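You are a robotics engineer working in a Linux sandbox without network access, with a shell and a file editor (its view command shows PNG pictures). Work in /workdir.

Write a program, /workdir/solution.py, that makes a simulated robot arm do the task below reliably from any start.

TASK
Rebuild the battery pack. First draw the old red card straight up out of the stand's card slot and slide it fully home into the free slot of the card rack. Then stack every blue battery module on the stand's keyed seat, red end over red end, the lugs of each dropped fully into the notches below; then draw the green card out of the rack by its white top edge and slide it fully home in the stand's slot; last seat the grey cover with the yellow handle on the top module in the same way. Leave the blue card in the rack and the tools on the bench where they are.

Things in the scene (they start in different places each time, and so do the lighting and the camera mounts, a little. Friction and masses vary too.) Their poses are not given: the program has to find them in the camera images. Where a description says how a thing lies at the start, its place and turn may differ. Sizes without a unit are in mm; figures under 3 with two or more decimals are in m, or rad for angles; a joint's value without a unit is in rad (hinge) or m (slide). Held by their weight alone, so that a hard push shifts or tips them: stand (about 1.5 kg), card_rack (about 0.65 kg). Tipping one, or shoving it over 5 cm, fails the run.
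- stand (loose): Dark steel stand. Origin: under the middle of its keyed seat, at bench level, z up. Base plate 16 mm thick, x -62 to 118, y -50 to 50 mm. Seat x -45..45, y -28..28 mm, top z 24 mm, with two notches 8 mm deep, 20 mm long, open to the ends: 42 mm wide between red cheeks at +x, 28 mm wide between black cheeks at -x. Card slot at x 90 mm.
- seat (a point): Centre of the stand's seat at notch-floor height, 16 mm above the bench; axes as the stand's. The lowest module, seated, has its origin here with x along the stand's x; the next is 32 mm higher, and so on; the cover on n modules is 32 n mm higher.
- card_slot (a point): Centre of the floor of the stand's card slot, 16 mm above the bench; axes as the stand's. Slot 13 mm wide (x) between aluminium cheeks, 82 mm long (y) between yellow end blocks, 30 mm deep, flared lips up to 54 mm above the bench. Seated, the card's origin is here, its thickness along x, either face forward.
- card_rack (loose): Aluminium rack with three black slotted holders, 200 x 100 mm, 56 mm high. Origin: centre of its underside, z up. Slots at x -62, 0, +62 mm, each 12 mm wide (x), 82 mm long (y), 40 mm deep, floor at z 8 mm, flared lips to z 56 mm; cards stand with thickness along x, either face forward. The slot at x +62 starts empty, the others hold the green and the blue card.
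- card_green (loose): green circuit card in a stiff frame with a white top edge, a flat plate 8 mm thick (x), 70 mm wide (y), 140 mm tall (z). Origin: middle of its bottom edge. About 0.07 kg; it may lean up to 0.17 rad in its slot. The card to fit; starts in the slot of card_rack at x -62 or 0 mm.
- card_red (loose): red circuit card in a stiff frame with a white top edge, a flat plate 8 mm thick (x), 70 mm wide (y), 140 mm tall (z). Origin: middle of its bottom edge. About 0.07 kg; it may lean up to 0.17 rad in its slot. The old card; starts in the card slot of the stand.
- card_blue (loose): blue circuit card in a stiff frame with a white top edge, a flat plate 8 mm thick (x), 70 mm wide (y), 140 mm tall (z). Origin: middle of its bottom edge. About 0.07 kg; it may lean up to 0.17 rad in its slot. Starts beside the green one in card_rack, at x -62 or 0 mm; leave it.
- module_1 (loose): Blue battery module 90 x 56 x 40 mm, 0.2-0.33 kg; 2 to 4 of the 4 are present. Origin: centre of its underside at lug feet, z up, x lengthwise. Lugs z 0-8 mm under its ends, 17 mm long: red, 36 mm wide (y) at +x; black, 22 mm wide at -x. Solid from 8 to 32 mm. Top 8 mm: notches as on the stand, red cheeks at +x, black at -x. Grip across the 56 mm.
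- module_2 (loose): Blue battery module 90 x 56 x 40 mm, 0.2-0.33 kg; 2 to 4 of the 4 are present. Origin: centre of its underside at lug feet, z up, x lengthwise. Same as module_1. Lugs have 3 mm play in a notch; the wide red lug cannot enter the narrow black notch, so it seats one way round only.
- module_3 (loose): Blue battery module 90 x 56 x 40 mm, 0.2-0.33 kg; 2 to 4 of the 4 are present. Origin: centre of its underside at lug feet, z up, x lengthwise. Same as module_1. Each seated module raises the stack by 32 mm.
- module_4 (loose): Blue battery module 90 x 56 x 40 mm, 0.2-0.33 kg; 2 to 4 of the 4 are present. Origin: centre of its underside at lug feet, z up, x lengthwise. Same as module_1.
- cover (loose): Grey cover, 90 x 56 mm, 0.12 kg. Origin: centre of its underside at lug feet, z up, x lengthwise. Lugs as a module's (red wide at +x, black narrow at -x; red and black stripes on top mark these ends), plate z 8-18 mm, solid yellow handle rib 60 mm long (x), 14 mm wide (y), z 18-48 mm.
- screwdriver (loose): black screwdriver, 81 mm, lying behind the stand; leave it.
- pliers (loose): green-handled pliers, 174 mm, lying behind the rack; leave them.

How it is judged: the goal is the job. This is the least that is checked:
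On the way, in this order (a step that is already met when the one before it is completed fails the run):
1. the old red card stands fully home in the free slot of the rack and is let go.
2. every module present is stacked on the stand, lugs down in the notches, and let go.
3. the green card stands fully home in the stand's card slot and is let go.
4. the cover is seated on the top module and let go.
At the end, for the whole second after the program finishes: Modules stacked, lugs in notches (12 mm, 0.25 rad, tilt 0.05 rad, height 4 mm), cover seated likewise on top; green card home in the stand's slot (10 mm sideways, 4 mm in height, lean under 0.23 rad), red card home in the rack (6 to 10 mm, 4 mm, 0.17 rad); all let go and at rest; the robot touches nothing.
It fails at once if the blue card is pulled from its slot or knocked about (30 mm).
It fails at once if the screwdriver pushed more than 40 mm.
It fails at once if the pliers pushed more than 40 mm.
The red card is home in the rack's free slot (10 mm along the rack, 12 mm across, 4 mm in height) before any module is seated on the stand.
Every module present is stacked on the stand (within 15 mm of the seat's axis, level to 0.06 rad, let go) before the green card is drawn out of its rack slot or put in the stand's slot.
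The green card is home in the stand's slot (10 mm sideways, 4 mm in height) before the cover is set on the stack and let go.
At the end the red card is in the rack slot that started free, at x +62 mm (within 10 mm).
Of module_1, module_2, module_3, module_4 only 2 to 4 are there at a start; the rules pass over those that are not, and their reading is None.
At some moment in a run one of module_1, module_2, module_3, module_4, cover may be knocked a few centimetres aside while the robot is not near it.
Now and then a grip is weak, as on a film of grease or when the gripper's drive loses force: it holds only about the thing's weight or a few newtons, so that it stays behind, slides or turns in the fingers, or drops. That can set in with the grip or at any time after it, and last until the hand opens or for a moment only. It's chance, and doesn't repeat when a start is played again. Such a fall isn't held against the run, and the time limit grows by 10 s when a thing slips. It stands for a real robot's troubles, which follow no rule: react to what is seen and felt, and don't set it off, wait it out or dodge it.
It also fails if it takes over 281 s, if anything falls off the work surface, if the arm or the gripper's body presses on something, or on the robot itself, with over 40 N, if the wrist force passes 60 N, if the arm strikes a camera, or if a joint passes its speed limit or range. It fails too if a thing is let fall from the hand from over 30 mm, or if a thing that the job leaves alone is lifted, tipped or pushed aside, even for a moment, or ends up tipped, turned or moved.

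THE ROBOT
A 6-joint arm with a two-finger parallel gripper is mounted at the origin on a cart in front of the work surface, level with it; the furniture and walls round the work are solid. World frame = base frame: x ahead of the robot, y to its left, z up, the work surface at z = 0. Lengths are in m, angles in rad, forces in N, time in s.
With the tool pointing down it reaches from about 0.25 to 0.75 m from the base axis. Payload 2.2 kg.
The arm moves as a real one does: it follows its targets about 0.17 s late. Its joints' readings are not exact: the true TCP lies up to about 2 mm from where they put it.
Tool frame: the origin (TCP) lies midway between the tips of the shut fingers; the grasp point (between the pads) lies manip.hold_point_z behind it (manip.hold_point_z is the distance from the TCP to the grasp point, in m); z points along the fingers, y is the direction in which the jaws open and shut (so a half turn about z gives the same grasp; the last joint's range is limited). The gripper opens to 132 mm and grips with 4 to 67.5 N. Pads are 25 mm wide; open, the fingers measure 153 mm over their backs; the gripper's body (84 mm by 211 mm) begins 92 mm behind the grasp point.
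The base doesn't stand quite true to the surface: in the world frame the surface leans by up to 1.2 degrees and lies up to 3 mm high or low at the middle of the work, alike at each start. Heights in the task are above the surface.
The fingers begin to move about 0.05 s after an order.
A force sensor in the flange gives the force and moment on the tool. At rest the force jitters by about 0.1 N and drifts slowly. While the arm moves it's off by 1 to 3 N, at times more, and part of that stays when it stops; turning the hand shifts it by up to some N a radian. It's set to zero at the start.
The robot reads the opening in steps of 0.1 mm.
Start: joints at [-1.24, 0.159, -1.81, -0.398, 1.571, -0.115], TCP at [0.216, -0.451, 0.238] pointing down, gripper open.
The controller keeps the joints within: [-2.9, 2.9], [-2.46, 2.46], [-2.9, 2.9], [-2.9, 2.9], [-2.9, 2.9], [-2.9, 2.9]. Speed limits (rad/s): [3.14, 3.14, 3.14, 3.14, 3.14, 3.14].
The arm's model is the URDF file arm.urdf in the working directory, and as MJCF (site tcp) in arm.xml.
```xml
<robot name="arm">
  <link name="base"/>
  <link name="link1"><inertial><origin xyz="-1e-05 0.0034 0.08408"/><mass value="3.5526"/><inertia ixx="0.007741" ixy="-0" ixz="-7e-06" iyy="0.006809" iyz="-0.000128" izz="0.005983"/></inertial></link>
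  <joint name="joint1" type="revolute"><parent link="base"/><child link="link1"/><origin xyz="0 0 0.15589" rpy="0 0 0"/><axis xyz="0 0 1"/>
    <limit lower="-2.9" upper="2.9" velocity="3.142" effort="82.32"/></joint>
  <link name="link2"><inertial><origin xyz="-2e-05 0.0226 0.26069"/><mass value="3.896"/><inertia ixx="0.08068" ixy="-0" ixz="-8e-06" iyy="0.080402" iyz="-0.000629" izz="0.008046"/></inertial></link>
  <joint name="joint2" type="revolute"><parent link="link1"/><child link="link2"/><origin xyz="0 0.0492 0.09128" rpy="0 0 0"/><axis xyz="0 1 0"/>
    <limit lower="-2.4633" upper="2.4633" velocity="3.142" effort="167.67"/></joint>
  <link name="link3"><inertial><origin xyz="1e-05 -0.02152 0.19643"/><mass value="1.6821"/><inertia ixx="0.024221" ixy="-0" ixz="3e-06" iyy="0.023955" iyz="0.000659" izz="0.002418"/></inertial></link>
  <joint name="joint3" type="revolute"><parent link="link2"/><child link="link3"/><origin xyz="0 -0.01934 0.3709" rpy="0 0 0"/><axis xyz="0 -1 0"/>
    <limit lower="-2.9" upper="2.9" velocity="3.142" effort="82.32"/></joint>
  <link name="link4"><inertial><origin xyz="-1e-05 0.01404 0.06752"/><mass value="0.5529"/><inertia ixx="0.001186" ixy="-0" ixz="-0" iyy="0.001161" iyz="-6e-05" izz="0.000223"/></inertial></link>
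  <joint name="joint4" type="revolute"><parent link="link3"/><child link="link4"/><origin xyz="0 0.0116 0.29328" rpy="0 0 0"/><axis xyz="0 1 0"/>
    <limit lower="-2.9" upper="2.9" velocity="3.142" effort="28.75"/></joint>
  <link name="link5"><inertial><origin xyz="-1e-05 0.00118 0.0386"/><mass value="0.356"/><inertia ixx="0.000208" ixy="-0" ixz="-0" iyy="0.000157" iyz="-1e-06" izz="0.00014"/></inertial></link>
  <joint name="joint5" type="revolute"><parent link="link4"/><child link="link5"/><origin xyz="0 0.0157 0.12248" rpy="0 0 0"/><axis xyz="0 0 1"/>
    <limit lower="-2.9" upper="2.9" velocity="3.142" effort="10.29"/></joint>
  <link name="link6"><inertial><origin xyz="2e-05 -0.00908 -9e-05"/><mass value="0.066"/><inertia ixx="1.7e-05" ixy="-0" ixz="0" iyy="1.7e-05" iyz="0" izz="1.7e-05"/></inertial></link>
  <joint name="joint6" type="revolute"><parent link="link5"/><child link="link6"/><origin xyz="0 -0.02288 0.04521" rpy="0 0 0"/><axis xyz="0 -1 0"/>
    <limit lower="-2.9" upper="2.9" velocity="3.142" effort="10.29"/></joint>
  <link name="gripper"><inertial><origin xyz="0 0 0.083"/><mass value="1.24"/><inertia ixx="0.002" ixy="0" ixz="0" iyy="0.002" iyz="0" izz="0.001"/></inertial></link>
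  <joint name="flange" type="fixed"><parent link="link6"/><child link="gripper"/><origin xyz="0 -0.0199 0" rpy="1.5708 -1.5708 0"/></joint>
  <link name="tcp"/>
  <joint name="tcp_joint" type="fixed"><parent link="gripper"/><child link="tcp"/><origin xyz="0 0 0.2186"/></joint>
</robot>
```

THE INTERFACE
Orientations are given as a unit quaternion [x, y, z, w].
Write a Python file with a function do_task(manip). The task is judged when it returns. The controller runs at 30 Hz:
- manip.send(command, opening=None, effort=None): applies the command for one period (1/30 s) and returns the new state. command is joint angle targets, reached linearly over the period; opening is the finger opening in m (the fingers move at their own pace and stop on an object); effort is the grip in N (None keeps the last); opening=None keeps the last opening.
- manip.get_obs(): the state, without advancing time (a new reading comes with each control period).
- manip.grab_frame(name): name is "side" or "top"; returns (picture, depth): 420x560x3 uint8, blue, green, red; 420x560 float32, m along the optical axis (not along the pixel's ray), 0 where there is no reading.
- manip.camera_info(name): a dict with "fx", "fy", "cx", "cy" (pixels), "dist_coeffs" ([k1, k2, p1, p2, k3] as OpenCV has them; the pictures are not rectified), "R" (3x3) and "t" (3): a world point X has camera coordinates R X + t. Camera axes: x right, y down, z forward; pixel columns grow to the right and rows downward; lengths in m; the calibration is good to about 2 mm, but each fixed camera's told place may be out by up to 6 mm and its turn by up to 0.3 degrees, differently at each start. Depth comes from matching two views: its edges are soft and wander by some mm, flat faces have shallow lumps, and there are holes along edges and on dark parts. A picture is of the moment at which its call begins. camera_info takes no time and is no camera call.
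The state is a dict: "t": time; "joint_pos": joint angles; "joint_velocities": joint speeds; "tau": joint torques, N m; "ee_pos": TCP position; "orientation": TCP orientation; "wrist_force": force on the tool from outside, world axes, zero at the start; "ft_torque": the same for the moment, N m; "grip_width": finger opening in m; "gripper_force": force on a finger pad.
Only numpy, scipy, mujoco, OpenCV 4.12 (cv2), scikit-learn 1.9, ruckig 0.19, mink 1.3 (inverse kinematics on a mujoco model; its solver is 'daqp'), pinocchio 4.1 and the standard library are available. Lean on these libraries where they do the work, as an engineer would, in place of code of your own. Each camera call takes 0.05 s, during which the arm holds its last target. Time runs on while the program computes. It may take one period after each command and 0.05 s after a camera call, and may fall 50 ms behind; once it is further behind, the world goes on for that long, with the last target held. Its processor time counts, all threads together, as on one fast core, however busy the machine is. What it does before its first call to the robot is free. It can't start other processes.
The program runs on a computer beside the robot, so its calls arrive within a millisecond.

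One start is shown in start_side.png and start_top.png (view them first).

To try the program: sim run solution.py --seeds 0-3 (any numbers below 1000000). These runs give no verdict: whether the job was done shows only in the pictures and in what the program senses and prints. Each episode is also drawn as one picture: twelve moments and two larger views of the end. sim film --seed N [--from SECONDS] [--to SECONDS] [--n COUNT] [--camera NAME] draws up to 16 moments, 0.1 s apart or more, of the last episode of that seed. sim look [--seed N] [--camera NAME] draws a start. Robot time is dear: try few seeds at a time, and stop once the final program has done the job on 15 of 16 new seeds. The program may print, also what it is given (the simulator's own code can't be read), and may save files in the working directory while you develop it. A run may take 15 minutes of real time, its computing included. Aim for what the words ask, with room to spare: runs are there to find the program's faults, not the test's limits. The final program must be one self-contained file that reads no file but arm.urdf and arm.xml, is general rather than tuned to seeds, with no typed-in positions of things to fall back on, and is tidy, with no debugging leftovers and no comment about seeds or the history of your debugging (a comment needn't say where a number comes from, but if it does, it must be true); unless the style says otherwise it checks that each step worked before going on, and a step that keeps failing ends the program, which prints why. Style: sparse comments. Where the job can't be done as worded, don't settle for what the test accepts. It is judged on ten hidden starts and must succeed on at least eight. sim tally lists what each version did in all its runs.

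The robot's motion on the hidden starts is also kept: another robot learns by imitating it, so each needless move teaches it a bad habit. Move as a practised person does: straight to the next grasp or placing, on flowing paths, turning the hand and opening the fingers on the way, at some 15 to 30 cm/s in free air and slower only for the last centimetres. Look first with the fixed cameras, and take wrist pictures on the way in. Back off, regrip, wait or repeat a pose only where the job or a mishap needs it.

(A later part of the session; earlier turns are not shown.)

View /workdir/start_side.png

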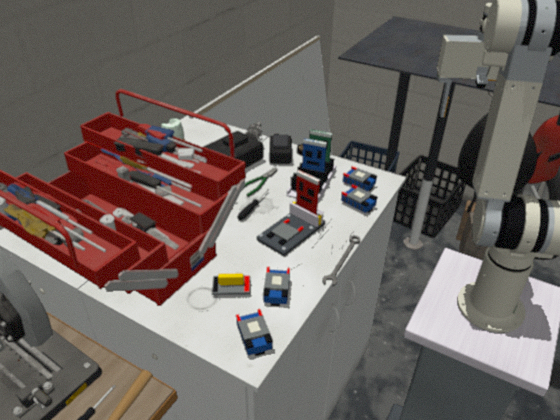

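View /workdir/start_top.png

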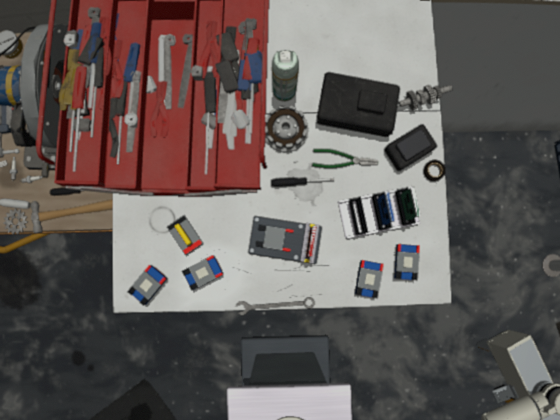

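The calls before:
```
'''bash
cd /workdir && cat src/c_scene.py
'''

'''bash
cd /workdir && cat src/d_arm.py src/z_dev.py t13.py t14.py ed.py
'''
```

```text


def freedom(x=0.0, y=0.0, z=0.0, roll=0.0, pitch=0.0, yaw=0.0):
    rows = np.diag([x, y, z, roll, pitch, yaw])
    return rows[rows.any(1)]


def swing(model, pivot, axis):
    """The twist that turns a model about an axis through pivot."""
    return np.r_[np.cross(axis, model.centre - pivot), axis]


ON_BENCH = freedom(x=5 * MM, y=5 * MM, yaw=0.1)
LOOSE = freedom(5 * MM, 5 * MM, 5 * MM, 0.1, 0.1, 0.1)
SLOT_PIVOT = 15 * MM
IN_SLOT = np.vstack([freedom(y=5 * MM), swing(CARDS["red"], (0, 0, SLOT_PIVOT), (0, 0.1, 0))])


# ---------------------------------------------------------------- searching the bench

AREA_LO, AREA_HI = np.array([0.15, -0.65]), np.array([0.85, 0.65])
CELL = 5 * MM


def top_view(model, R, points):
    """Height and colour, seen from above, of the model turned by R; height is -1 beside it."""
    corners = model.corners @ R.T
    lo, hi = corners.min(1), corners.max(1)
    x, y = points[..., :1], points[..., 1:]
    tops = np.where((x >= lo[:, 0]) & (x <= hi[:, 0]) & (y >= lo[:, 1]) & (y <= hi[:, 1]), hi[:, 2], -1)
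    return tops.max(-1), model.palette[model.paint][tops.argmax(-1)]


def search(view, bench, model, R, allowed, count):
    """Likely poses, best first, of a model resting on the bench as R turns it, from the top view."""
    corners = model.corners.reshape(-1, 3) @ R.T
    middle, floor = (corners.min(0) + corners.max(0)) / 2, corners[:, 2].min()
    half = int(np.linalg.norm((corners - middle)[:, :2], axis=1).max() / CELL) + 2
    fine = np.stack(np.indices((4 * half + 1,) * 2), -1) * CELL / 2 - half * CELL + middle[:2]
    height, colour = top_view(model, R, fine)
    body = height > -1
    level = np.median(height[body]) - floor
    colour = blur(vivid(np.where(body[..., None], colour, np.float32(LIGHT))), 1)
    layers = np.dstack([colour, grow(body, 2).astype(np.float32)])
    angles = np.arange(0, 360, 7.5)
    turned = np.array([cv2.warpAffine(layers, cv2.getRotationMatrix2D((2.0 * half,) * 2, a, 1), layers.shape[:2])
                       [::2, ::2] for a in angles]).reshape(len(angles), -1, 4)
    mask = (turned[..., 3] > 0.5).astype(np.float32)
    size = 3 * mask.sum(1)
    template = turned[..., :3] * mask[..., None]
    template -= (template.sum((1, 2)) / size)[:, None, None] * mask[..., None]
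    template = template.reshape(len(angles), -1)
    template /= np.linalg.norm(template, axis=1, keepdims=True)

    cells = np.stack(np.indices(((AREA_HI - AREA_LO) / CELL).astype(int)), -1) * CELL + AREA_LO
    uv = view.camera.pixels(apply(bench, np.dstack([cells, np.full(cells.shape[:2], level)]))).astype(np.float32)
    colours = vivid(cv2.remap(blur(view.picture.astype(np.float32), 0.8), uv, None, cv2.INTER_LINEAR))
    spots = np.argwhere(allowed(cells, cv2.remap(view.heights, uv, None, cv2.INTER_LINEAR)))
    if not len(spots):
        return []

    def around(layer):
        padded = cv2.copyMakeBorder(layer, *[half] * 4, cv2.BORDER_REPLICATE)
        return np.array([padded[i:i + 2 * half + 1, j:j + 2 * half + 1].ravel() for i, j in spots])

    spread = around((colours ** 2).sum(2)) @ mask.T - (around(colours.sum(2)) @ mask.T) ** 2 / size
    score = around(colours) @ template.T / np.sqrt(np.maximum(spread, 0) + 10 * size)
    best, found = score.max(1), []
    while len(found) < count and best.max() > 0.4:
        i = best.argmax()
        found.append(bench @ shift(*cells[tuple(spots[i])]) @ turn(z=np.radians(angles[score[i].argmax()]))
                     @ pose((-middle[0], -middle[1], -floor), R))
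        best[np.linalg.norm(spots - spots[i], axis=1) * CELL < 0.04] = 0
    return found


NEUTRAL, DARK, HUES = 0, 1, {RED: 2, YELLOW: 3, GREEN: 4, BLUE: 5}
FACES_UP = [rot(np.radians(v)) for v in ((0, 0, 0), (90, 0, 0), (-90, 0, 0), (0, 90, 0), (0, -90, 0), (180, 0, 0))]


def hue_classes(picture):
    hue, saturation, value = cv2.cvtColor(blur(picture, 0.6), cv2.COLOR_BGR2HSV).transpose(2, 0, 1).astype(float)
    coloured = saturation * value > 42 * (value + 25)
    spans = [(hue < 11) | (hue > 167), (hue > 17) & (hue < 35), (hue > 50) & (hue < 90), (hue > 98) & (hue < 122)]
    return np.select([coloured & span for span in spans], list(HUES.values()), value < 0.72 * np.percentile(value, 95))


class Evidence:
    """Scores many poses of a lost thing at once against the colours and depths of one view."""

    def __init__(self, view, known, scenery, model, hue):
        self.camera, self.depth = view.camera, view.depth
        classes = hue_classes(view.picture)
        label, self.front = (a[0] for a in view.camera.cast(np.s_[0:420, 0:560], view.robot + known, fine=False))
        explained = (label > 0) & (view.depth > self.front - 10 * MM) | (view.depth == 0)
        new = (classes == hue) & ~grow(scenery == hue, 2) & ~explained
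        new &= ~grow(view.camera.silhouette(view.robot + [b for b in known if hue_of(b[0]) == hue]), 1) | (
            view.depth < cv2.erode(self.front, np.ones((7, 7), np.uint8)) - 15 * MM)
        self.cloud = view.camera.cloud(view.depth)[cv2.erode(new.astype(np.uint8), np.ones((2, 2), np.uint8)) > 0]
        self.maps = blur(np.dstack([classes <= DARK] + [classes == k for k in range(1, 6)]).astype(np.float32), 0.9)
        self.points, self.normals, colours = model.surface(15 * MM)
        self.classes = np.array([HUES.get(tuple(c), DARK if c.max() < 130 else NEUTRAL) for c in colours])

    def score(self, R, p):
        """Summed agreement and summed weight of the faces turned to the camera."""
        points = self.points @ R.transpose(0, 2, 1) + p[:, None]
        facing = np.einsum("nij,ni->nj", R, self.camera.T[:3, 3] - p) @ self.normals.T
        weight = np.clip(2 * facing, 0, 1)
        n, k = np.nonzero(weight)
        points = points[n, k]
        u, v = np.rint(self.camera.pixels(points)).clip(0, (559, 419)).astype(int).T
        z, seen = (points - self.camera.T[:3, 3]) @ self.camera.T[:3, 2], self.depth[v, u]
        agreement = (0.6 * self.maps[v, u, self.classes[k]]
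                     + 0.4 * np.where(seen > 0, 1 / (1 + ((seen - z) / (9 * MM)) ** 2), 0.5))
        agreement = np.where(self.front[v, u] < z - 6 * MM, 0.55, agreement)
        return np.bincount(n, weight[n, k] * agreement, len(p)), weight.sum(1)


def hue_of(model):
    """The class of the model's largest coloured part."""
    sizes = [(np.prod(hi - lo), HUES[b[6]]) for b, lo, hi in zip(model.boxes, model.lo, model.hi) if b[6] in HUES]
    return max(sizes, default=(0, None))[1]


def hunt(model, evidence, near, bench, tick):
    """Likely poses of a thing that may lie any way up, by many hill climbs from its patch of colour."""
    cloud = np.vstack([e.cloud for e in evidence])
    cloud = cloud[(np.linalg.norm(cloud[:, :2] - near[:2], axis=1) < 0.35) & (np.abs(cloud[:, 2] - 0.1) < 0.12)]
    if len(cloud) < 12:
        return []
    rng = np.random.default_rng(0)
    cloud = rng.permutation(cloud)[:300]
    middle, half = model.bounds.mean(0), np.ptp(model.bounds, axis=0) / 2
    apart = np.linalg.norm(cloud[:, None] - cloud, axis=2)
    cloud = cloud[apart[(apart < 0.04).sum(1).argmax()] < 1.5 * np.linalg.norm(half)][:50]
    corners = model.corners.reshape(-1, 3) - middle

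    def rate(R, centre):
        tick()
        lowest = (bench[:3, 2] @ R @ corners.T).min(1) + (centre - bench[:3, 3]) @ bench[:3, 2]
        centre[:, 2] -= np.minimum(lowest, 0)
        agreement, weight = np.sum([e.score(R, centre - R @ middle) for e in evidence], 0)
        outside = np.maximum(np.abs((cloud - centre[:, None]) @ R) - half, 0)
        return agreement / weight + 0.3 * (1 / (1 + (outside ** 2).sum(2) / (8 * MM) ** 2)).mean(1)

    yaws = Rotation.from_rotvec(np.outer(np.arange(36) * np.pi / 18, (0, 0, 1))).as_matrix()
    R = np.concatenate([yaws @ face for face in FACES_UP] + [Rotation.random(500, rng).as_matrix()])
    centre = np.tile(cloud.mean(0) - (0, 0, half.min() / 2), (len(R), 1))
    score = rate(R, centre)
    for count, tries, spread in ((120, 6, 1), (80, 8, 1), (50, 12, 0.8), (30, 20, 0.6), (20, 30, 0.4),
                                 (14, 40, 0.3), (12, 40, 0.2), (12, 40, 0.12)):
        keep = np.argsort(-score)[:count]
        R, centre, score = R[keep], centre[keep], score[keep]
        steps = rng.normal(size=(count * tries, 6)) * spread * rng.random((count * tries, 1))
        new_R = Rotation.from_rotvec(0.3 * steps[:, :3]).as_matrix() @ R.repeat(tries, 0)
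        new_centre = centre.repeat(tries, 0) + 0.015 * steps[:, 3:]
        new_score = rate(new_R, new_centre)
        best = new_score.reshape(count, tries).argmax(1) + tries * np.arange(count)
        better = new_score[best] > score
        R[better], centre[better], score[better] = (a[best[better]] for a in (new_R, new_centre, new_score))
    poses = []
    for i in np.argsort(-score):
        if all(np.linalg.norm(rotvec(R[i] @ T[:3, :3].T)) > 0.3 for T in poses):
            poses.append(pose(centre[i] - R[i] @ middle, R[i]))
    return poses[:3]


def bench_pose(plane):
    """The bench's frame from its slopes along x and y and its height at the base."""
    return pose((0, 0, plane[2]), rot((plane[1], -plane[0], 0)))


class View:
    """One picture, with the robot as it stood at that moment."""

    def __init__(self, camera, picture, depth, hand, opening, links):
        self.camera, self.picture, self.depth = camera, picture, depth
        self.hand, self.hand_model, self.links = hand, hand_model(opening), links + [(WRIST, hand)]
        self.robot = self.links + [(self.hand_model, hand)]

    @cached_property
    def heights(self):
        valid = (self.depth > 0).astype(np.float32)
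        return blur(self.camera.heights(self.depth) * valid, 1.2) / (blur(valid, 1.2) + 1e-6)


class Calibration:
    """Both cameras and the bench's plane, adjusted to sightings of the hand and of things on the bench."""

    def __init__(self, views):
        self.cameras = [v.camera for v in views]
        planes = [view.camera.find_bench(view.depth) for view in views]
        self.x = np.r_[np.zeros(12), planes[0]]
        self.bench = bench_pose(self.x[12:])
        self.hand_sightings = [[], []]
        self.pairs = []

    def add_hand(self, camera, point, seen_at, covariance):
        weight = np.linalg.cholesky(np.linalg.inv(covariance + (0.6 * MM) ** 2 * np.eye(2))).T
        self.hand_sightings[self.cameras.index(camera)].append((point, camera.ray(seen_at)[:2], weight))

    def add_pair(self, seen_at, height):
        self.pairs.append(np.r_[self.cameras[0].ray(seen_at[0]), self.cameras[1].ray(seen_at[1]), height])

    def unpack(self, x):
        return [c.told @ pose(x[6 * i:6 * i + 3], rot(x[6 * i + 3:6 * i + 6])) for i, c in enumerate(self.cameras)]

    def solve(self, tick):
        doubt = np.tile([4 * MM] * 3 + [0.003] * 3, 2)
        hands = [[np.array(column) for column in zip(*rows)] for rows in self.hand_sightings]
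        pairs = np.array(self.pairs).reshape(-1, 7)

        def residuals(x):
            tick()
            to_bench = inv(bench_pose(x[12:]))
            out, landed = [x[:12] / doubt], []
            for i, T in enumerate(self.unpack(x)):
                if hands[i]:
                    points, rays, weights = hands[i]
                    c = apply(inv(T), points)
                    out.append(np.einsum("nij,nj->ni", weights, c[:, :2] - rays * c[:, 2:]).ravel())
                eye = to_bench @ T
                normal, middle = self.cameras[i].ground
                out += [(eye[:2, :3] @ normal) / 0.0025, apply(eye, middle)[2:] / (5 * MM)]
                rays = pairs[:, 3 * i:3 * i + 3] @ eye[:3, :3].T
                landed.append(eye[:2, 3] + rays[:, :2] * (pairs[:, 6:] - eye[2, 3]) / rays[:, 2:])
            return np.concatenate(out + [(landed[0] - landed[1]).ravel() / MM])

        self.x = least_squares(residuals, self.x, loss="soft_l1", f_scale=1.5, x_scale=0.003, max_nfev=8,
                               ftol=1e-3).x
        for camera, T in zip(self.cameras, self.unpack(self.x)):
            camera.T = T
        self.bench = bench_pose(self.x[12:])


# ---------------------------------------------------------------- the scene

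class Thing:
    def __init__(self, name, model, T):
        self.name, self.model, self.T = name, model, T
        self.tries, self.upset, self.missed = 0, False, []

    @property
    def is_card(self):
        return self.model in CARDS.values()

    @property
    def least_likeness(self):
        return 0.7 if self.model in (MODULE, COVER) else 0.55

    @property
    def middle(self):
        return apply(self.T, self.model.bounds.mean(0))


class Scene:
    """What stands where, in the robot's frame."""

    GRID = 2.5 * MM

    def __init__(self, views, tick):
        self.tick = tick
        self.things, self.lost = [], []
        self.calibration = Calibration(views)
        self.calibrate(views)
        top, side = views
        self.stand, = self.best("stand", STAND, top, self.candidates(STAND, top, 0.008, 0.036, 2))
        self.cover, = self.best("cover", COVER, top, self.candidates(COVER, top, 0.016, 0.058, 2))
        self.modules = self.best("module", MODULE, top, self.candidates(MODULE, top, 0.027, 0.053, 6), 4)
        if len(self.modules) < 2:
            raise Failure("fewer than two modules are to be seen")
        self.rack = self.find_rack(top)
        self.red = Thing("red card", CARDS["red"], self.stand.T @ STAND_SLOT)
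        self.green = Thing("green card", CARDS["green"], self.rack.T @ RACK_SLOTS[0])
        self.blue = Thing("blue card", CARDS["blue"], self.rack.T @ RACK_SLOTS[1])
        self.things = [self.stand, self.rack, self.cover, *self.modules, self.red, self.green, self.blue]
        for thing in [self.stand, self.cover] + self.modules:
            self.pair_up(thing, views)
        self.adjust()
        self.name_cards(views)
        for thing in (self.stand, self.rack):
            self.refit(thing, [top], ON_BENCH)
        for card in (self.red, self.green, self.blue):
            self.refit(card, views, IN_SLOT)
        self.clutter = self.map_clutter(top)
        self.inland = self.map_bench(top)
        self.scenery = {view.camera: np.where(grow(view.camera.silhouette(self.bodies()), 3), NEUTRAL,
                                              hue_classes(view.picture)) for view in views}

    @property
    def bench(self):
        return self.calibration.bench

    def bodies(self, *without):
        return [(t.model, t.T) for t in self.things if t not in without and t not in self.lost]

    def patch(self, thing, view, T=None, margin=3):
        self.tick()
        return Patch(view.camera, view.picture, thing.model, thing.T if T is None else T,
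                     view.robot + self.bodies(thing), margin)

    def patches(self, thing, views, T=None):
        return [p for p in (self.patch(thing, view, T) for view in views) if p.seen > 0.25]

    def measure(self, thing, views, free, T=None):
        """Fitted pose and likeness of a thing; None if too little of it is in sight."""
< truncated lines 307-315 >
...."""
        x, y, z = self.bench[:3, :3].T @ T[:3, :3]
        return np.array([np.r_[5 * MM * x, 0, 0, 0], np.r_[5 * MM * y, 0, 0, 0], np.r_[0, 0, 0, 0.1 * z]])

    def slots(self):
        return [self.stand.T @ STAND_SLOT] + [self.rack.T @ slot for slot in RACK_SLOTS]

    def in_slot(self, card, T, upright=False):
        """The card's pose set down in the slot that it is in; None if it is in none."""
        for slot in self.slots() if card.is_card else ():
            S = inv(slot) @ T
            if (np.abs(S[:3, 3]) < (12 * MM, 12 * MM, 12 * MM)).all() and tilt(S) < 0.25 and abs(S[0, 0]) > 0.95:
                x, y, z = apply(S, card.model.centre)
                lean = 0 if upright else np.arctan2(x, z - SLOT_PIVOT)
                return (slot @ shift(0, y, SLOT_PIVOT) @ turn(y=lean) @ shift(z=-SLOT_PIVOT)
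                        @ turn(z=np.pi * (S[0, 0] < 0)))
        return None

    def squared(self, thing):
        """The pose in which to grasp a thing: the closing jaws stand a card upright in its slot."""
        T = self.in_slot(thing, thing.T, upright=True)
        return thing.T if T is None else T

    def on_bench(self, model, T):
        """The pose set flat on the bench, if it nearly is so."""
        S = inv(self.bench) @ T
        axis = np.abs(S[2, :3]).argmax()
        swing_up = np.cross(S[:3, axis] * np.sign(S[2, axis]), (0, 0, 1))
        centre = apply(S, model.centre)
        S = pose(centre, rot(swing_up)) @ pose(-centre) @ S
        lowest = apply(S, model.corners)[..., 2].min()
        return self.bench @ shift(z=-lowest) @ S if np.linalg.norm(swing_up) < 0.07 and lowest < 4 * MM else None

    def move(self, thing, T):
        """Give a thing a new pose; the stand and the rack take along what stands on them."""
        if thing in (self.stand, self.rack):
            for other in self.things:
                inside = apply(inv(thing.T), other.T[:3, 3])[:2]
                if other is not thing and (inside > thing.model.bounds[0, :2]).all() and (
                        inside < thing.model.bounds[1, :2]).all():
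                    other.T = T @ inv(thing.T) @ other.T
        thing.T = T

    def verify(self, thing, views):
        """Whether a thing is still about where it was (None if out of sight), and whether it was seen well.

        A small shift is believed only from a clear view from above.
        """
        patches = self.patches(thing, views)
        overhead = bool(patches) and patches[0].camera is self.calibration.cameras[0] and patches[0].seen > 0.5
        if not patches or thing in (self.stand, self.rack) and not overhead:
            return None, False
        if overhead and not thing.is_card:
            patches = patches[:1]
        T = self.in_slot(thing, thing.T)
        if T is None:
            T = fit(patches, thing.T, self.level(thing.T), self.tick)[0]
        else:
            T = fit(patches, T, IN_SLOT, self.tick)[0]
            if likeness(patches, T) < 0.7:
                leans = [self.measure(thing, views, IN_SLOT, twisted(self.squared(thing), thing.model, k * IN_SLOT[1]))
                         for k in (-1.2, 1.2)]
                T = max([(T, likeness(patches, T)), *filter(None, leans)], key=lambda r: r[1])[0]
                patches = self.patches(thing, views, T) or patches
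        quality = likeness(patches, T)
        note("verify", thing.name, (inv(thing.T) @ T)[:3, 3] * 1e3, rotvec((inv(thing.T) @ T)[:3, :3]) * 100, quality, overhead, [round(float(p.seen), 2) for p in patches])
        if quality < thing.least_likeness:
            return False, False
        well = thing.is_card or overhead and quality > thing.least_likeness + 0.22
        moved = np.linalg.norm(apply(T, thing.model.corners) - apply(thing.T, thing.model.corners), axis=2).max()
        if moved > (1 * MM if well else 6 * MM):
            self.move(thing, T)
        return True, well

    def on_seat(self, thing, T):
        """The pose of a module or cover set level in the stack, if it nearly is so."""
        S = inv(self.stand.T) @ T
        z = SEAT + PITCH * max(0, round((S[2, 3] - SEAT) / PITCH))
        if thing.is_card or np.abs(S[:2, 3]).max() > 0.016 or abs(S[2, 3] - z) > 3 * MM or tilt(S) > 0.06:
            return None
        return self.stand.T @ shift(*S[:2, 3], z) @ turn(z=yaw_of(S))

    def settle(self, thing, views, T):
        """Fit from T with all freedom, then in the slot, in the stack or on the bench if it is there."""
        found = self.measure(thing, views, LOOSE, T)
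        if not found:
            return None
        if (T := self.in_slot(thing, found[0])) is not None:
            return self.measure(thing, views, IN_SLOT, T)
        for T in (self.on_seat(thing, found[0]), self.on_bench(thing.model, found[0])):
            if T is not None and (patches := self.patches(thing, views, T)):
                overhead = patches[0].camera is self.calibration.cameras[0] and patches[0].seen > 0.7
                T = fit(patches[:1] if overhead else patches, T, self.level(T), self.tick)[0]
                return T, likeness(patches, T) + 0.02
        return found

    def refind(self, thing, views, thorough):
        """Look for a lost thing: where it was, upright near there and, if thorough, lying anyhow."""
        def near(cells, heights):
            return (heights > 0.016) & (np.linalg.norm(cells - thing.middle[:2], axis=2) < 0.15)

        if thing in (self.stand, self.rack):
            free, poses = ON_BENCH, search(views[0], self.bench, thing.model, np.eye(3), near, 2)
            results = [self.measure(thing, views[:1], free, T) for T in poses]
        else:
            poses = [] if thing.is_card else search(views[0], self.bench, thing.model, np.eye(3), near, 3)
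            poses = [T for T in poses if not self.taken(thing, T)][:1] + [thing.T]
            if thorough:
                evidence = [Evidence(view, self.bodies(), self.scenery[view.camera], thing.model, hue_of(thing.model))
                            for view in views]
                poses += hunt(thing.model, evidence, thing.middle, self.bench, self.tick)
            results = [self.settle(thing, views, T) for T in poses]
        results = [r for r in results if r and not self.taken(thing, r[0])]
        note("refind", thing.name, thorough, [(round(float(r[1]), 2), round(float(tilt(r[0])), 2), (r[0][:3, 3] * 1e3).round().tolist()) for r in results])
        T, quality = max(results, key=lambda r: r[1], default=(None, 0))
        if quality < thing.least_likeness + (0 if thorough else 0.15):
            return False
        self.move(thing, T)
        self.lost.remove(thing)
        thing.upset = self.in_slot(thing, T) is None and tilt(inv(self.bench) @ T) > 0.002
        return True

    def taken(self, thing, T):
        """Whether a module at T would be one that is already known."""
        middle = apply(T, thing.model.bounds.mean(0))
        return any(other.model is thing.model and other not in self.lost and np.linalg.norm(other.middle - middle) < 0.02
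                   for other in self.things)

    def refit(self, thing, views, free):
        found = self.measure(thing, views, free)
        if found and found[1] > 0.6:
            thing.T = found[0]

    def candidates(self, model, top, low, high, count):
        def allowed(cells, heights):
            return (heights > low) & (heights < high) & (np.linalg.norm(cells, axis=2) < 0.78)

        return search(top, self.bench, model, np.eye(3), allowed, count)

    def best(self, name, model, top, poses, count=1):
        results = [self.measure(Thing(name, model, T), [top], ON_BENCH) for T in poses]
        results = sorted((r for r in results if r and r[1] > (0.8 if count > 1 else 0.6)), key=lambda r: -r[1])
        if not results:
            raise Failure(f"no {name} is to be seen")
        return [Thing(name, model, T) for T, _ in results[:count]]

    def find_rack(self, top):
        """The cards hide part of the rack and tell its ends apart, so it is fitted with them in place."""
        def height_over(slot):
            points = apply(slot, [(0, y * MM, z * MM) for y in (-20, 0, 20) for z in (90, 110, 130)])
            u, v = np.rint(top.camera.pixels(points)).astype(int).T
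            return np.median(top.heights[v.clip(0, 419), u.clip(0, 559)])

        poses = []
        for T in self.candidates(RACK, top, 0.025, 0.17, 3):
            if height_over(T @ RACK_SLOTS[0]) < height_over(T @ RACK_SLOTS[2]):
                T = T @ turn(z=np.pi)
            pixels = Patch(top.camera, top.picture, FILLED_RACK, T, [], 8).offset(8)
            poses.append(T @ shift(*(top.camera.sideways(apply(T, RACK.centre), pixels) @ T[:3, :2])))
        return Thing("rack", RACK, self.best("rack", FILLED_RACK, top, poses)[0].T)

    def name_cards(self, views):
        def greenness(card):
            patches = [self.patch(card, view) for view in views]
            b, g, r = np.vstack([p.image[p.body & p.clear] for p in patches if p.seen > 0]).T
            coloured = np.maximum(b, g) - r > 12
            return np.sign(g - b)[coloured].sum() / (coloured.sum() + 20)

        lead = greenness(self.green) - greenness(self.blue)
        if abs(lead) < 0.4:
            raise Failure("cannot tell the green card from the blue one")
        if lead < 0:
            self.green.T, self.blue.T = self.blue.T, self.green.T

    def sight(self, view, model, T, others, reach):
        """Where across the line of sight a model at about T is seen, with the covariance."""
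        camera = view.camera
        patch = Patch(camera, view.picture, model, T, others, reach)
        if patch.seen < 0.3:
            return None
        if reach > 3:
            T = pose(camera.sideways(apply(T, model.centre), patch.offset(reach))) @ T
            patch = Patch(camera, view.picture, model, T, others, 3)
        doubt = 4 * MM
        across = np.c_[camera.T[:3, :2].T @ T[:3, :3] * doubt, np.zeros((2, 3))]
        T, covariance = fit([patch], T, across, self.tick, (1.2, 0.8, 0, 0, 0))
        return apply(T, model.centre), covariance * doubt ** 2

    def pair_up(self, thing, views):
        side = views[1]
        seen = self.sight(side, thing.model, thing.T, side.robot + self.bodies(thing), 6)
        if seen:
            self.calibration.add_pair([apply(thing.T, thing.model.centre), seen[0]], thing.model.centre[2])

    def calibrate(self, views):
        """Adjust the cameras to new pictures of the hand."""
        for view in views:
            first = not self.things
            seen = self.sight(view, view.hand_model, view.hand, view.links + self.bodies(), 8 if first else 3)
            if seen:
                self.calibration.add_hand(view.camera, apply(view.hand, view.hand_model.centre), *seen)
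        self.adjust()

    def adjust(self):
        """Solve the calibration anew; each thing keeps its place in the top picture and its height."""
        top = self.calibration.cameras[0]
        was_eye = inv(self.bench) @ top.T
        poses = [inv(self.bench) @ thing.T for thing in self.things]
        self.calibration.solve(self.tick)
        eye = inv(self.bench) @ top.T
        change = eye @ inv(was_eye)
        for thing, T in zip(self.things, poses):
            centre = apply(T, thing.model.centre)
            ray = change[:3, :3] @ (centre - was_eye[:3, 3])
            moved = eye[:3, 3] + ray * (centre[2] - eye[2, 3]) / ray[2]
            thing.T = self.bench @ pose(moved, rot((0, 0, yaw_of(change)))) @ pose(-centre) @ T

    def cells(self, points):
        shape = ((AREA_HI - AREA_LO) / self.GRID).astype(int)
        index = np.clip(((points[..., :2] - AREA_LO) / self.GRID).astype(int), 0, shape - 1)
        return index[..., 0], index[..., 1]

    def map_clutter(self, top):
        """Height map of the bench and of all on it that has no model."""
        known = grow(top.camera.silhouette(self.bodies()), 5) | grow(top.camera.silhouette(top.robot), 12)
        depth = cv2.medianBlur(top.depth, 3)
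        heights = top.camera.heights(depth)
        points = apply(inv(self.bench), top.camera.cloud(depth))
        points[..., 2] = heights
        points = apply(self.bench, points[(depth > 0) & ~known & (heights > 0.01)])
        points = points[(points[:, :2] > AREA_LO).all(1) & (points[:, :2] < AREA_HI).all(1)]
        clutter = np.full(((AREA_HI - AREA_LO) / self.GRID).astype(int), -1, np.float32)
        np.maximum.at(clutter, self.cells(points), points[:, 2])
        return cv2.dilate(clutter, np.ones((3, 3), np.uint8))

    def grid(self):
        """The point on the bench under each cell of the maps."""
        xy = AREA_LO + self.GRID * np.stack(np.indices(self.clutter.shape, np.float32), -1)
        return np.dstack([xy, xy @ self.calibration.x[12:14] + self.calibration.x[14]]).astype(np.float32)

    def map_bench(self, top):
        """Each cell's distance from the edge of the bench."""
        uv = top.camera.pixels(self.grid()).astype(np.float32)
        on_bench = cv2.remap(top.heights, uv, None, cv2.INTER_LINEAR, borderValue=-1) > -0.03
        return cv2.distanceTransform(on_bench.astype(np.uint8), cv2.DIST_L2, 3) * self.GRID

    def open_spots(self, thing):
        """The points of the bench within easy reach that have the most room, with that room."""
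        grid = self.grid()
        bare = self.height_map(0, thing) < grid[..., 2] + 2 * MM
        room = np.minimum(cv2.distanceTransform(bare.astype(np.uint8), cv2.DIST_L2, 3) * self.GRID, self.inland - 0.03)
        room[np.abs(np.linalg.norm(grid[..., :2], axis=2) - 0.52) > 0.11] = 0
        spots = []
        while len(spots) < 5 and room.max() > 0.035:
            spots.append((grid[np.unravel_index(room.argmax(), room.shape)], room.max()))
            room[np.linalg.norm(grid - spots[-1][0], axis=2) < 0.07] = 0
        return spots

    def height_map(self, margin, *without):
        """Heights of everything but the given things, widened by margin."""
        x, y = (AREA_LO[k] + self.GRID * np.arange(self.clutter.shape[k], dtype=np.float32) for k in (0, 1))
        plane = self.calibration.x[12:].astype(np.float32)
        heights = np.maximum(self.clutter, plane[0] * x[:, None] + plane[1] * y + plane[2]).astype(np.float32)
        boxes = np.vstack([apply(T, model.corners) for model, T in self.bodies(*without)])
        drawn = np.full_like(heights, -1)
        for corners in sorted(boxes, key=lambda c: c[:, 2].max()):
            hull = cv2.convexHull(np.stack(self.cells(corners)[::-1], -1).astype(np.int32))
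            cv2.fillConvexPoly(drawn, hull, float(corners[:, 2].max()))
        size = 2 * round(margin / self.GRID) + 1
        return cv2.dilate(np.maximum(heights, drawn), cv2.getStructuringElement(cv2.MORPH_ELLIPSE, (size, size)))

    def headroom(self, heights, points):
        """How far the points could sink before the first of them meets the height map."""
        return (points[..., 2] - heights[self.cells(points)]).min(-1)
```

```text


# ---------------------------------------------------------------- the arm

FLIP = turn(x=np.pi)
TRAVEL, TURNING = 0.28, 1.7
GRIP_FORCE = 26
SMOOTHING = np.hanning(14)[1:-1] / np.hanning(14).sum()


class Mishap(Exception):
    """Something unforeseen, after which the step is taken up afresh."""


class Dropped(Mishap):
    pass


class WeakGrip(Mishap):
    pass


def hand_pose(place):
    """A place is the TCP's x, y, z and the yaw, pitch and roll of the hand from pointing down."""
    return pose(place[:3], rot((0, 0, place[3])) @ rot((0, place[4], 0)) @ rot((place[5], 0, 0))) @ FLIP


def hand_yaw(T):
    """The yaw, taken within half a turn of the arm's bearing as the last joint's range demands."""
    bearing = np.arctan2(T[..., 1, 3], T[..., 0, 3])
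    return bearing + wrap(np.arctan2(T[..., 1, 0], T[..., 0, 0]) - bearing)


def place_of(T):
    return np.r_[T[:3, 3], hand_yaw(T), -np.arcsin(T[2, 0]), np.arctan2(-T[2, 1], -T[2, 2])]


def sample(start, legs):
    """Places, one per period, along straight legs of (place, speed)."""
    knots, times = [start], [0.0]
    for place, speed in legs:
        step = place - knots[-1]
        times.append(times[-1] + max(np.linalg.norm(step[:3]) / speed, np.linalg.norm(step[3:]) / TURNING, 1e-6))
        knots.append(place)
    t = np.arange(1, np.ceil(times[-1] / DT) + 1) * DT
    return np.stack([np.interp(t, times, k) for k in np.transpose(knots)], 1)


class Arm:
    """Streams a queue of places to the robot through a filter that rounds corners and speed changes.

    Long computations call tick(), which keeps the stream flowing.
    """

    def __init__(self, manip):
        self.manip = manip
        self.model = mujoco.MjModel.from_xml_path("arm.xml")
        self.data = mujoco.MjData(self.model)
        self.cameras = {name: Camera(manip.camera_info(name)) for name in ("top", "side")}
        self.obs = manip.get_obs()
        self.queue = deque()
        self.halt()
        self.opening, self.next_opening, self.effort = self.width, None, None
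        self.held_width, self.gripped_at, self.grip_force = None, None, GRIP_FORCE
        self.weak = self.lifted = False
        self.guarded, self.guard_from = True, None
        self.clock = time.process_time()

    def forward(self, q):
        self.data.qpos[:] = q
        mujoco.mj_kinematics(self.model, self.data)
        return pose(self.data.site("tcp").xpos, self.data.site("tcp").xmat.reshape(3, 3))

    def inverse(self, T, q):
        """Joint angles for T on the branch of q; None if there are none within the limits."""
        J = np.zeros((6, 6))
        for _ in range(30):
            now = self.forward(q)
            error = np.r_[T[:3, 3] - now[:3, 3], rotvec(T[:3, :3] @ now[:3, :3].T)]
            if np.abs(error).max() < 1e-5:
                return q if (np.abs(q) < self.model.jnt_range[:, 1] - 0.03).all() else None
            mujoco.mj_comPos(self.model, self.data)
            mujoco.mj_jacSite(self.model, self.data, J[:3], J[3:], 0)
            step = np.linalg.solve(J.T @ J + 1e-6 * np.eye(6), J.T @ error)
            q = q + step / max(1, np.abs(step).max() / 0.4)
        return None

    def links(self, q):
        self.forward(q)
        return [(model, pose(self.data.body(name).xpos, self.data.body(name).xmat.reshape(3, 3)))
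                for name, model in LINKS.items()]

    def posture(self, place):
        """Joint angles for a place, if the arm gets there well away from its limits and from itself."""
        bearing = np.arctan2(place[1], place[0])
        q = self.inverse(hand_pose(place), np.array([bearing, 0.3, -1.9, -0.6, np.pi / 2, bearing - place[3]]))
        if q is None or abs(q[5]) > 2.75 or not (-2.6 < q[2] < -0.4 and -1.7 < q[3] < 1.3 and 0.3 < q[4] < 2.8):
            return None
        wrist = [np.linalg.norm(self.data.body(name).xpos[:2]) for name in ("link4", "link6")]
        return q if wrist[0] > 0.1 + 0.08 * (self.data.body("link4").xpos[2] < 0.33) and wrist[1] > 0.26 else None

    @property
    def hand(self):
        return pose(self.obs["ee_pos"], Rotation.from_quat(self.obs["orientation"]).as_matrix())

    @property
    def width(self):
        return self.obs["grip_width"]

    def wrench(self, periods=1):
        return np.mean(list(self.forces)[-periods:], 0)

    @property
    def place(self):
        """The place last taken from the queue, where a new path starts."""
        return self.recent[-1]

    @property
    def moving(self):
        return bool(self.queue) or np.ptp(self.recent, axis=0).max() > 0

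    def step(self):
        if self.next_opening and self.obs["ee_pos"][2] > self.next_opening[0]:
            self.opening, self.next_opening = self.next_opening[1], None
        self.recent.append(self.queue.popleft() if self.queue else self.place)
        q = self.inverse(hand_pose(SMOOTHING @ np.array(self.recent)), self.q)
        if q is None:
            self.halt()
            raise Mishap("the path leaves the arm's reach")
        while True:
            excess = np.abs(q - self.q).max() / (2.6 * DT)
            self.q = self.q + (q - self.q) / max(excess, 1)
            self.obs = self.manip.send(self.q, self.opening, self.effort)
            if excess <= 1:
                break
        self.clock = time.process_time()
        self.forces.append(np.r_[self.obs["wrist_force"], self.obs["ft_torque"]])
        if self.held_width:
            self.watch_grip()
        if self.guarded and self.guard_from is not None:
            if np.linalg.norm(self.obs["ee_pos"] - self.guard_from) > 4 * MM:
                self.guard_from = None
            self.forces = deque([self.forces[-1]], self.forces.maxlen)
        if self.guarded and np.linalg.norm((self.forces[-1] - self.forces[0])[:3]) > 16:
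            self.recoil()
            raise Mishap("the hand ran into something")

    def watch_grip(self):
        force = self.obs["gripper_force"]
        if self.width < self.held_width - 4 * MM:
            self.opening, self.held_width = self.held_width + 12 * MM, None
            self.queue.clear()
            raise Dropped("the grip is lost")
        if force < 0.82 * self.grip_force:
            self.weak, self.effort = True, 60
            if self.obs["ee_pos"][2] < self.gripped_at[2, 3] + 3 * MM and not self.lifted:
                self.halt()
                self.opening, self.held_width = self.held_width + 12 * MM, None
                raise WeakGrip("the grip is weak")
        elif force > 1.4 * self.grip_force:
            self.effort = self.grip_force
        self.lifted |= self.obs["ee_pos"][2] > self.gripped_at[2, 3] + 3 * MM

    def hold(self):
        """Start watching the grip just taken."""
        self.held_width, self.gripped_at, self.grip_force = self.width, self.hand, self.effort
        self.weak = self.lifted = False

    def guard(self):
        """Watch for blows again, once the hand has left whatever it now presses on."""
        self.guarded, self.guard_from = True, self.hand[:3, 3]

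    def open_above(self, height, opening):
        """Set the fingers on the way, once the TCP has risen to a height."""
        self.next_opening = height, opening

    def tick(self):
        if self.moving and time.process_time() - self.clock > 0.02:
            self.step()

    def start(self, legs):
        self.queue, self.next_opening = deque(sample(self.place, legs)), None

    def run(self, leave=None):
        """Move until only so many places are left in the queue, or else to the end."""
        while self.moving if leave is None else len(self.queue) > leave:
            self.step()

    def wait(self, seconds):
        for _ in range(round(seconds / DT)):
            self.step()

    def bend(self, change, periods=6):
        """Blend a small change of goal into the queue."""
        places = list(self.queue) or [self.place]
        places += places[-1:] * (periods - len(places))
        self.queue = deque(place + change * min(1, (i + 1) / periods) for i, place in enumerate(places))

    def halt(self, offset=(0, 0, 0)):
        """Stop where the arm is, rather than where its targets have got to."""
        self.queue.clear()
        self.q = np.array(self.obs["joint_pos"])
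        self.recent = deque([place_of(pose(offset) @ self.forward(self.q))] * len(SMOOTHING), len(SMOOTHING))
        self.forces = deque([np.r_[self.obs["wrist_force"], self.obs["ft_torque"]]], 8)

    def recoil(self):
        """Stop and give way to the force just met."""
        self.halt(3 * MM * unit((self.forces[-1] - self.forces[0])[:3]))
        self.guarded = False
        self.wait(0.4)
        self.guard()

    def look(self, *names):
        views = []
        for name in names:
            self.step()
            views.append(View(self.cameras[name], *self.manip.grab_frame(name), self.hand, self.width,
                              self.links(self.obs["joint_pos"])))
            self.clock = time.process_time()
        return views


import pickle as _pk
class _Rec:
    def __init__(s,m): s.m=m; s.log=[]; s.frames=[]; s.hold_point_z=m.hold_point_z; s.o=m.get_obs(); s.notes=[]
    def camera_info(s,n): return s.m.camera_info(n)
    def get_obs(s): return s.m.get_obs()
    def send(s,q,op=None,ef=None):
        op=s.inject(op)
        s.o=s.m.send(q,op,ef); s.log.append((q.copy(),op,ef,s.o)); return s.o
    job=None; until=0; done=(); plan=None
    def inject(s,op):
        if not INJECT or s.job is None: return op
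        if s.plan is None:
            s.rng=np.random.default_rng(int(abs(s.m.camera_info('top')['t'][0])*1e9)%1000000+INJECT_SEED); s.plan={}
            sc=s.job.scene; T={'red':sc.red,'green':sc.green,'cover':sc.cover,'module':sc.modules[s.rng.integers(len(sc.modules))],'module2':sc.modules[0]}
            for k in INJECT: s.plan[T[k]]=s.rng.uniform(.55,1.5)
        mv=s.job.move; a=s.job.arm
        if mv and a.held_width and mv.thing in s.plan:
            s.plan[mv.thing]-=DT
            if s.plan[mv.thing]<0:
                del s.plan[mv.thing]; s.until=s.o['t']+.35; s.w=a.held_width+.002; note('INJECT',mv.thing.name,s.o['ee_pos']*1e3)
        return s.w if s.o['t']<s.until else op
    def grab_frame(s,n):
        f=s.m.grab_frame(n); s.frames.append((n,s.o,f)); return f
_R=None
INJECT=[];INJECT_SEED=0
_run=Job.run
def _r(self): _R.job=self; _run(self)
Job.run=_r
def note(*a):
    with np.printoptions(precision=1,suppress=True,linewidth=200):
        _R.notes.append('%.2f '%_R.o['t']+' '.join(('%.2f'%x if isinstance(x,float) else str(x)) for x in a))
_do=do_task
def do_task(manip):
    global _R
    _R=_Rec(manip)
    try: _do(_R)
    finally:
        k='%06d'%(int(abs(manip.camera_info('top')['t'][0])*1e9)%1000000); print('KEY',k)
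        _pk.dump(dict(log=_R.log,frames=[(n,o,[cv2.imencode('.png',f[0])[1],cv2.imencode('.png',(f[1]*1e4).clip(0,65535).astype(np.uint16))[1]]) for n,o,f in _R.frames[:100]],notes=_R.notes,top_info=manip.camera_info('top'),side_info=manip.camera_info('side')),open('data/k_%s.pkl'%k,'wb'))
from rp import *
import solution as S
S.note=lambda *a:None
def job(seed):
    d,arm,V=load(seed);j=Job.__new__(Job);j.arm=arm;arm.tick=lambda:0;j.scene=Scene(V[:2],lambda:0);j.move=None;j.unchecked=[];return j,V
def chain(j,th,show=False):
    for k in range(5):
        t=time.process_time()
        try: m=j.choose([th])
        except Failure: return 'FAIL%d'%k
        if show: print('  ',m.grasp.width,m.grasp.T[:3,3]*1e3,m.opening,place_of(th.T@m.grasp.T)*1e3,None if m.rest is None else (m.rest[:3,3]*1e3,round(tilt(m.rest),2)),round(time.process_time()-t,2))
        if m.rest is None: return k
        th.T=m.rest
    return 'LOOP'
if __name__=='__main__':
  for seed in (8,9,10):
    j,V=job(seed);sc=j.scene;th={8:sc.red,9:sc.green,10:max(sc.modules,key=lambda m:m.T[1,3])}[seed]
    if seed>8:
        sc.red.T=j.goal(sc.red)
        for m in sc.modules:
            if m is not th: m.T=j.goal(m)
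    sc.lost=[th];th.T=shift(.55,-.05,.1);t=time.process_time();print(sc.refind(th,V[-2:],True),th.T[:3,3],time.process_time()-t);print(chain(j,th,True))
  rng=np.random.default_rng(0)
  from collections import Counter
  for kind in ('red','green','module','cover'):
    C=Counter()
    for seed in (4,5,6,7,8,9,10):
        j,V=job(seed);sc=j.scene;th=sc.modules[0] if kind=='module' else getattr(sc,kind)
        if kind!='red':
            sc.red.T=j.goal(sc.red)
            for m in sc.modules[(kind=='module')*2:]: m.T=j.goal(m)
        if kind=='cover': sc.green.T=j.goal(sc.green)
        a,b=th.middle,j.goal(th)[:3,3];H=sc.height_map(.002,th);n=0
        while n<6:
            f=rng.integers(3,5) if th.is_card else rng.integers(1,6)
            R=FACES_UP[f] if kind!='cover' or f>2 else rot((np.radians(125 if f==1 else -125),0,0))
            Q=turn(z=rng.uniform(0,6.3))@pose(R=R);c=apply(Q,th.model.corners).reshape(-1,3);p=a+(b-a)*rng.random()+rng.normal(size=3)*.05
            T=sc.bench@shift(*(p-(c.min(0)+c.max(0))/2)[:2],-c[:,2].min())@Q;P=apply(T,SKINS[th.model])
            if sc.headroom(H,P)<-.002 or sc.inland[sc.cells(P)].min()<.005: continue
            n+=1;th.T=T;C[(int(f),chain(j,th))]+=1
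    print(kind,sorted(C.items(),key=str))
from t13 import *
def why(j,th):
    sc=j.scene;H=sc.height_map(0,th);G=[g for g in grasps(th.model) if lean(th.T@g.T)<STEEPEST and abs((th.T@g.T)[2,1])<.75]
    room=[g for g in G if sc.headroom(H,apply(th.T@g.T,hand_skin(g.width+9)))>.0005]
    ok=[g for g in room if j.fits(H,th.T@g.T,g.width+9)];R=list(j.rests(th))
    put=[g for g in grasps(th.model) if g.width==70 and lean(g.T)<STEEPEST and g.T[2,3]>.07 and j.fits(H,j.goal(th)@g.T,82)] if th.is_card else []
    print(th.middle*1e3,'room',len(room),'ok',len(ok),'spots',[int(r*1e3) for _,r in sc.open_spots(th)],'rests',len(R),'workable',sum(j.workable(th,H,T) for T,_ in R),'put',len(put))
rng=np.random.default_rng(0)
j,V=job(8);sc=j.scene;sc.lost=[sc.red];sc.refind(sc.red,V[-2:],True);why(j,sc.red)
for seed in (4,5,6,7,8,9,10):
    j,V=job(seed);sc=j.scene;th=sc.red
    a,b=th.middle,j.goal(th)[:3,3];H=sc.height_map(.002,th);n=0
    while n<6:
        f=rng.integers(3,5);R=FACES_UP[f]
        Q=turn(z=rng.uniform(0,6.3))@pose(R=R);c=apply(Q,th.model.corners).reshape(-1,3);p=a+(b-a)*rng.random()+rng.normal(size=3)*.05
        T=sc.bench@shift(*(p-(c.min(0)+c.max(0))/2)[:2],-c[:,2].min())@Q;P=apply(T,SKINS[th.model])
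        if sc.headroom(H,P)<-.002 or sc.inland[sc.cells(P)].min()<.005: continue
        n+=1;th.T=T
        if isinstance(chain(j,th),str): print(seed,end=' ');why(j,th)
def sub(s,a,b):
    assert s.count(a)>=1,a
    return s.replace(a,b)
def between(s,a,b,new):
    i=s.index(a);j=s.index(b,i);return s[:i]+new+s[j:]
```

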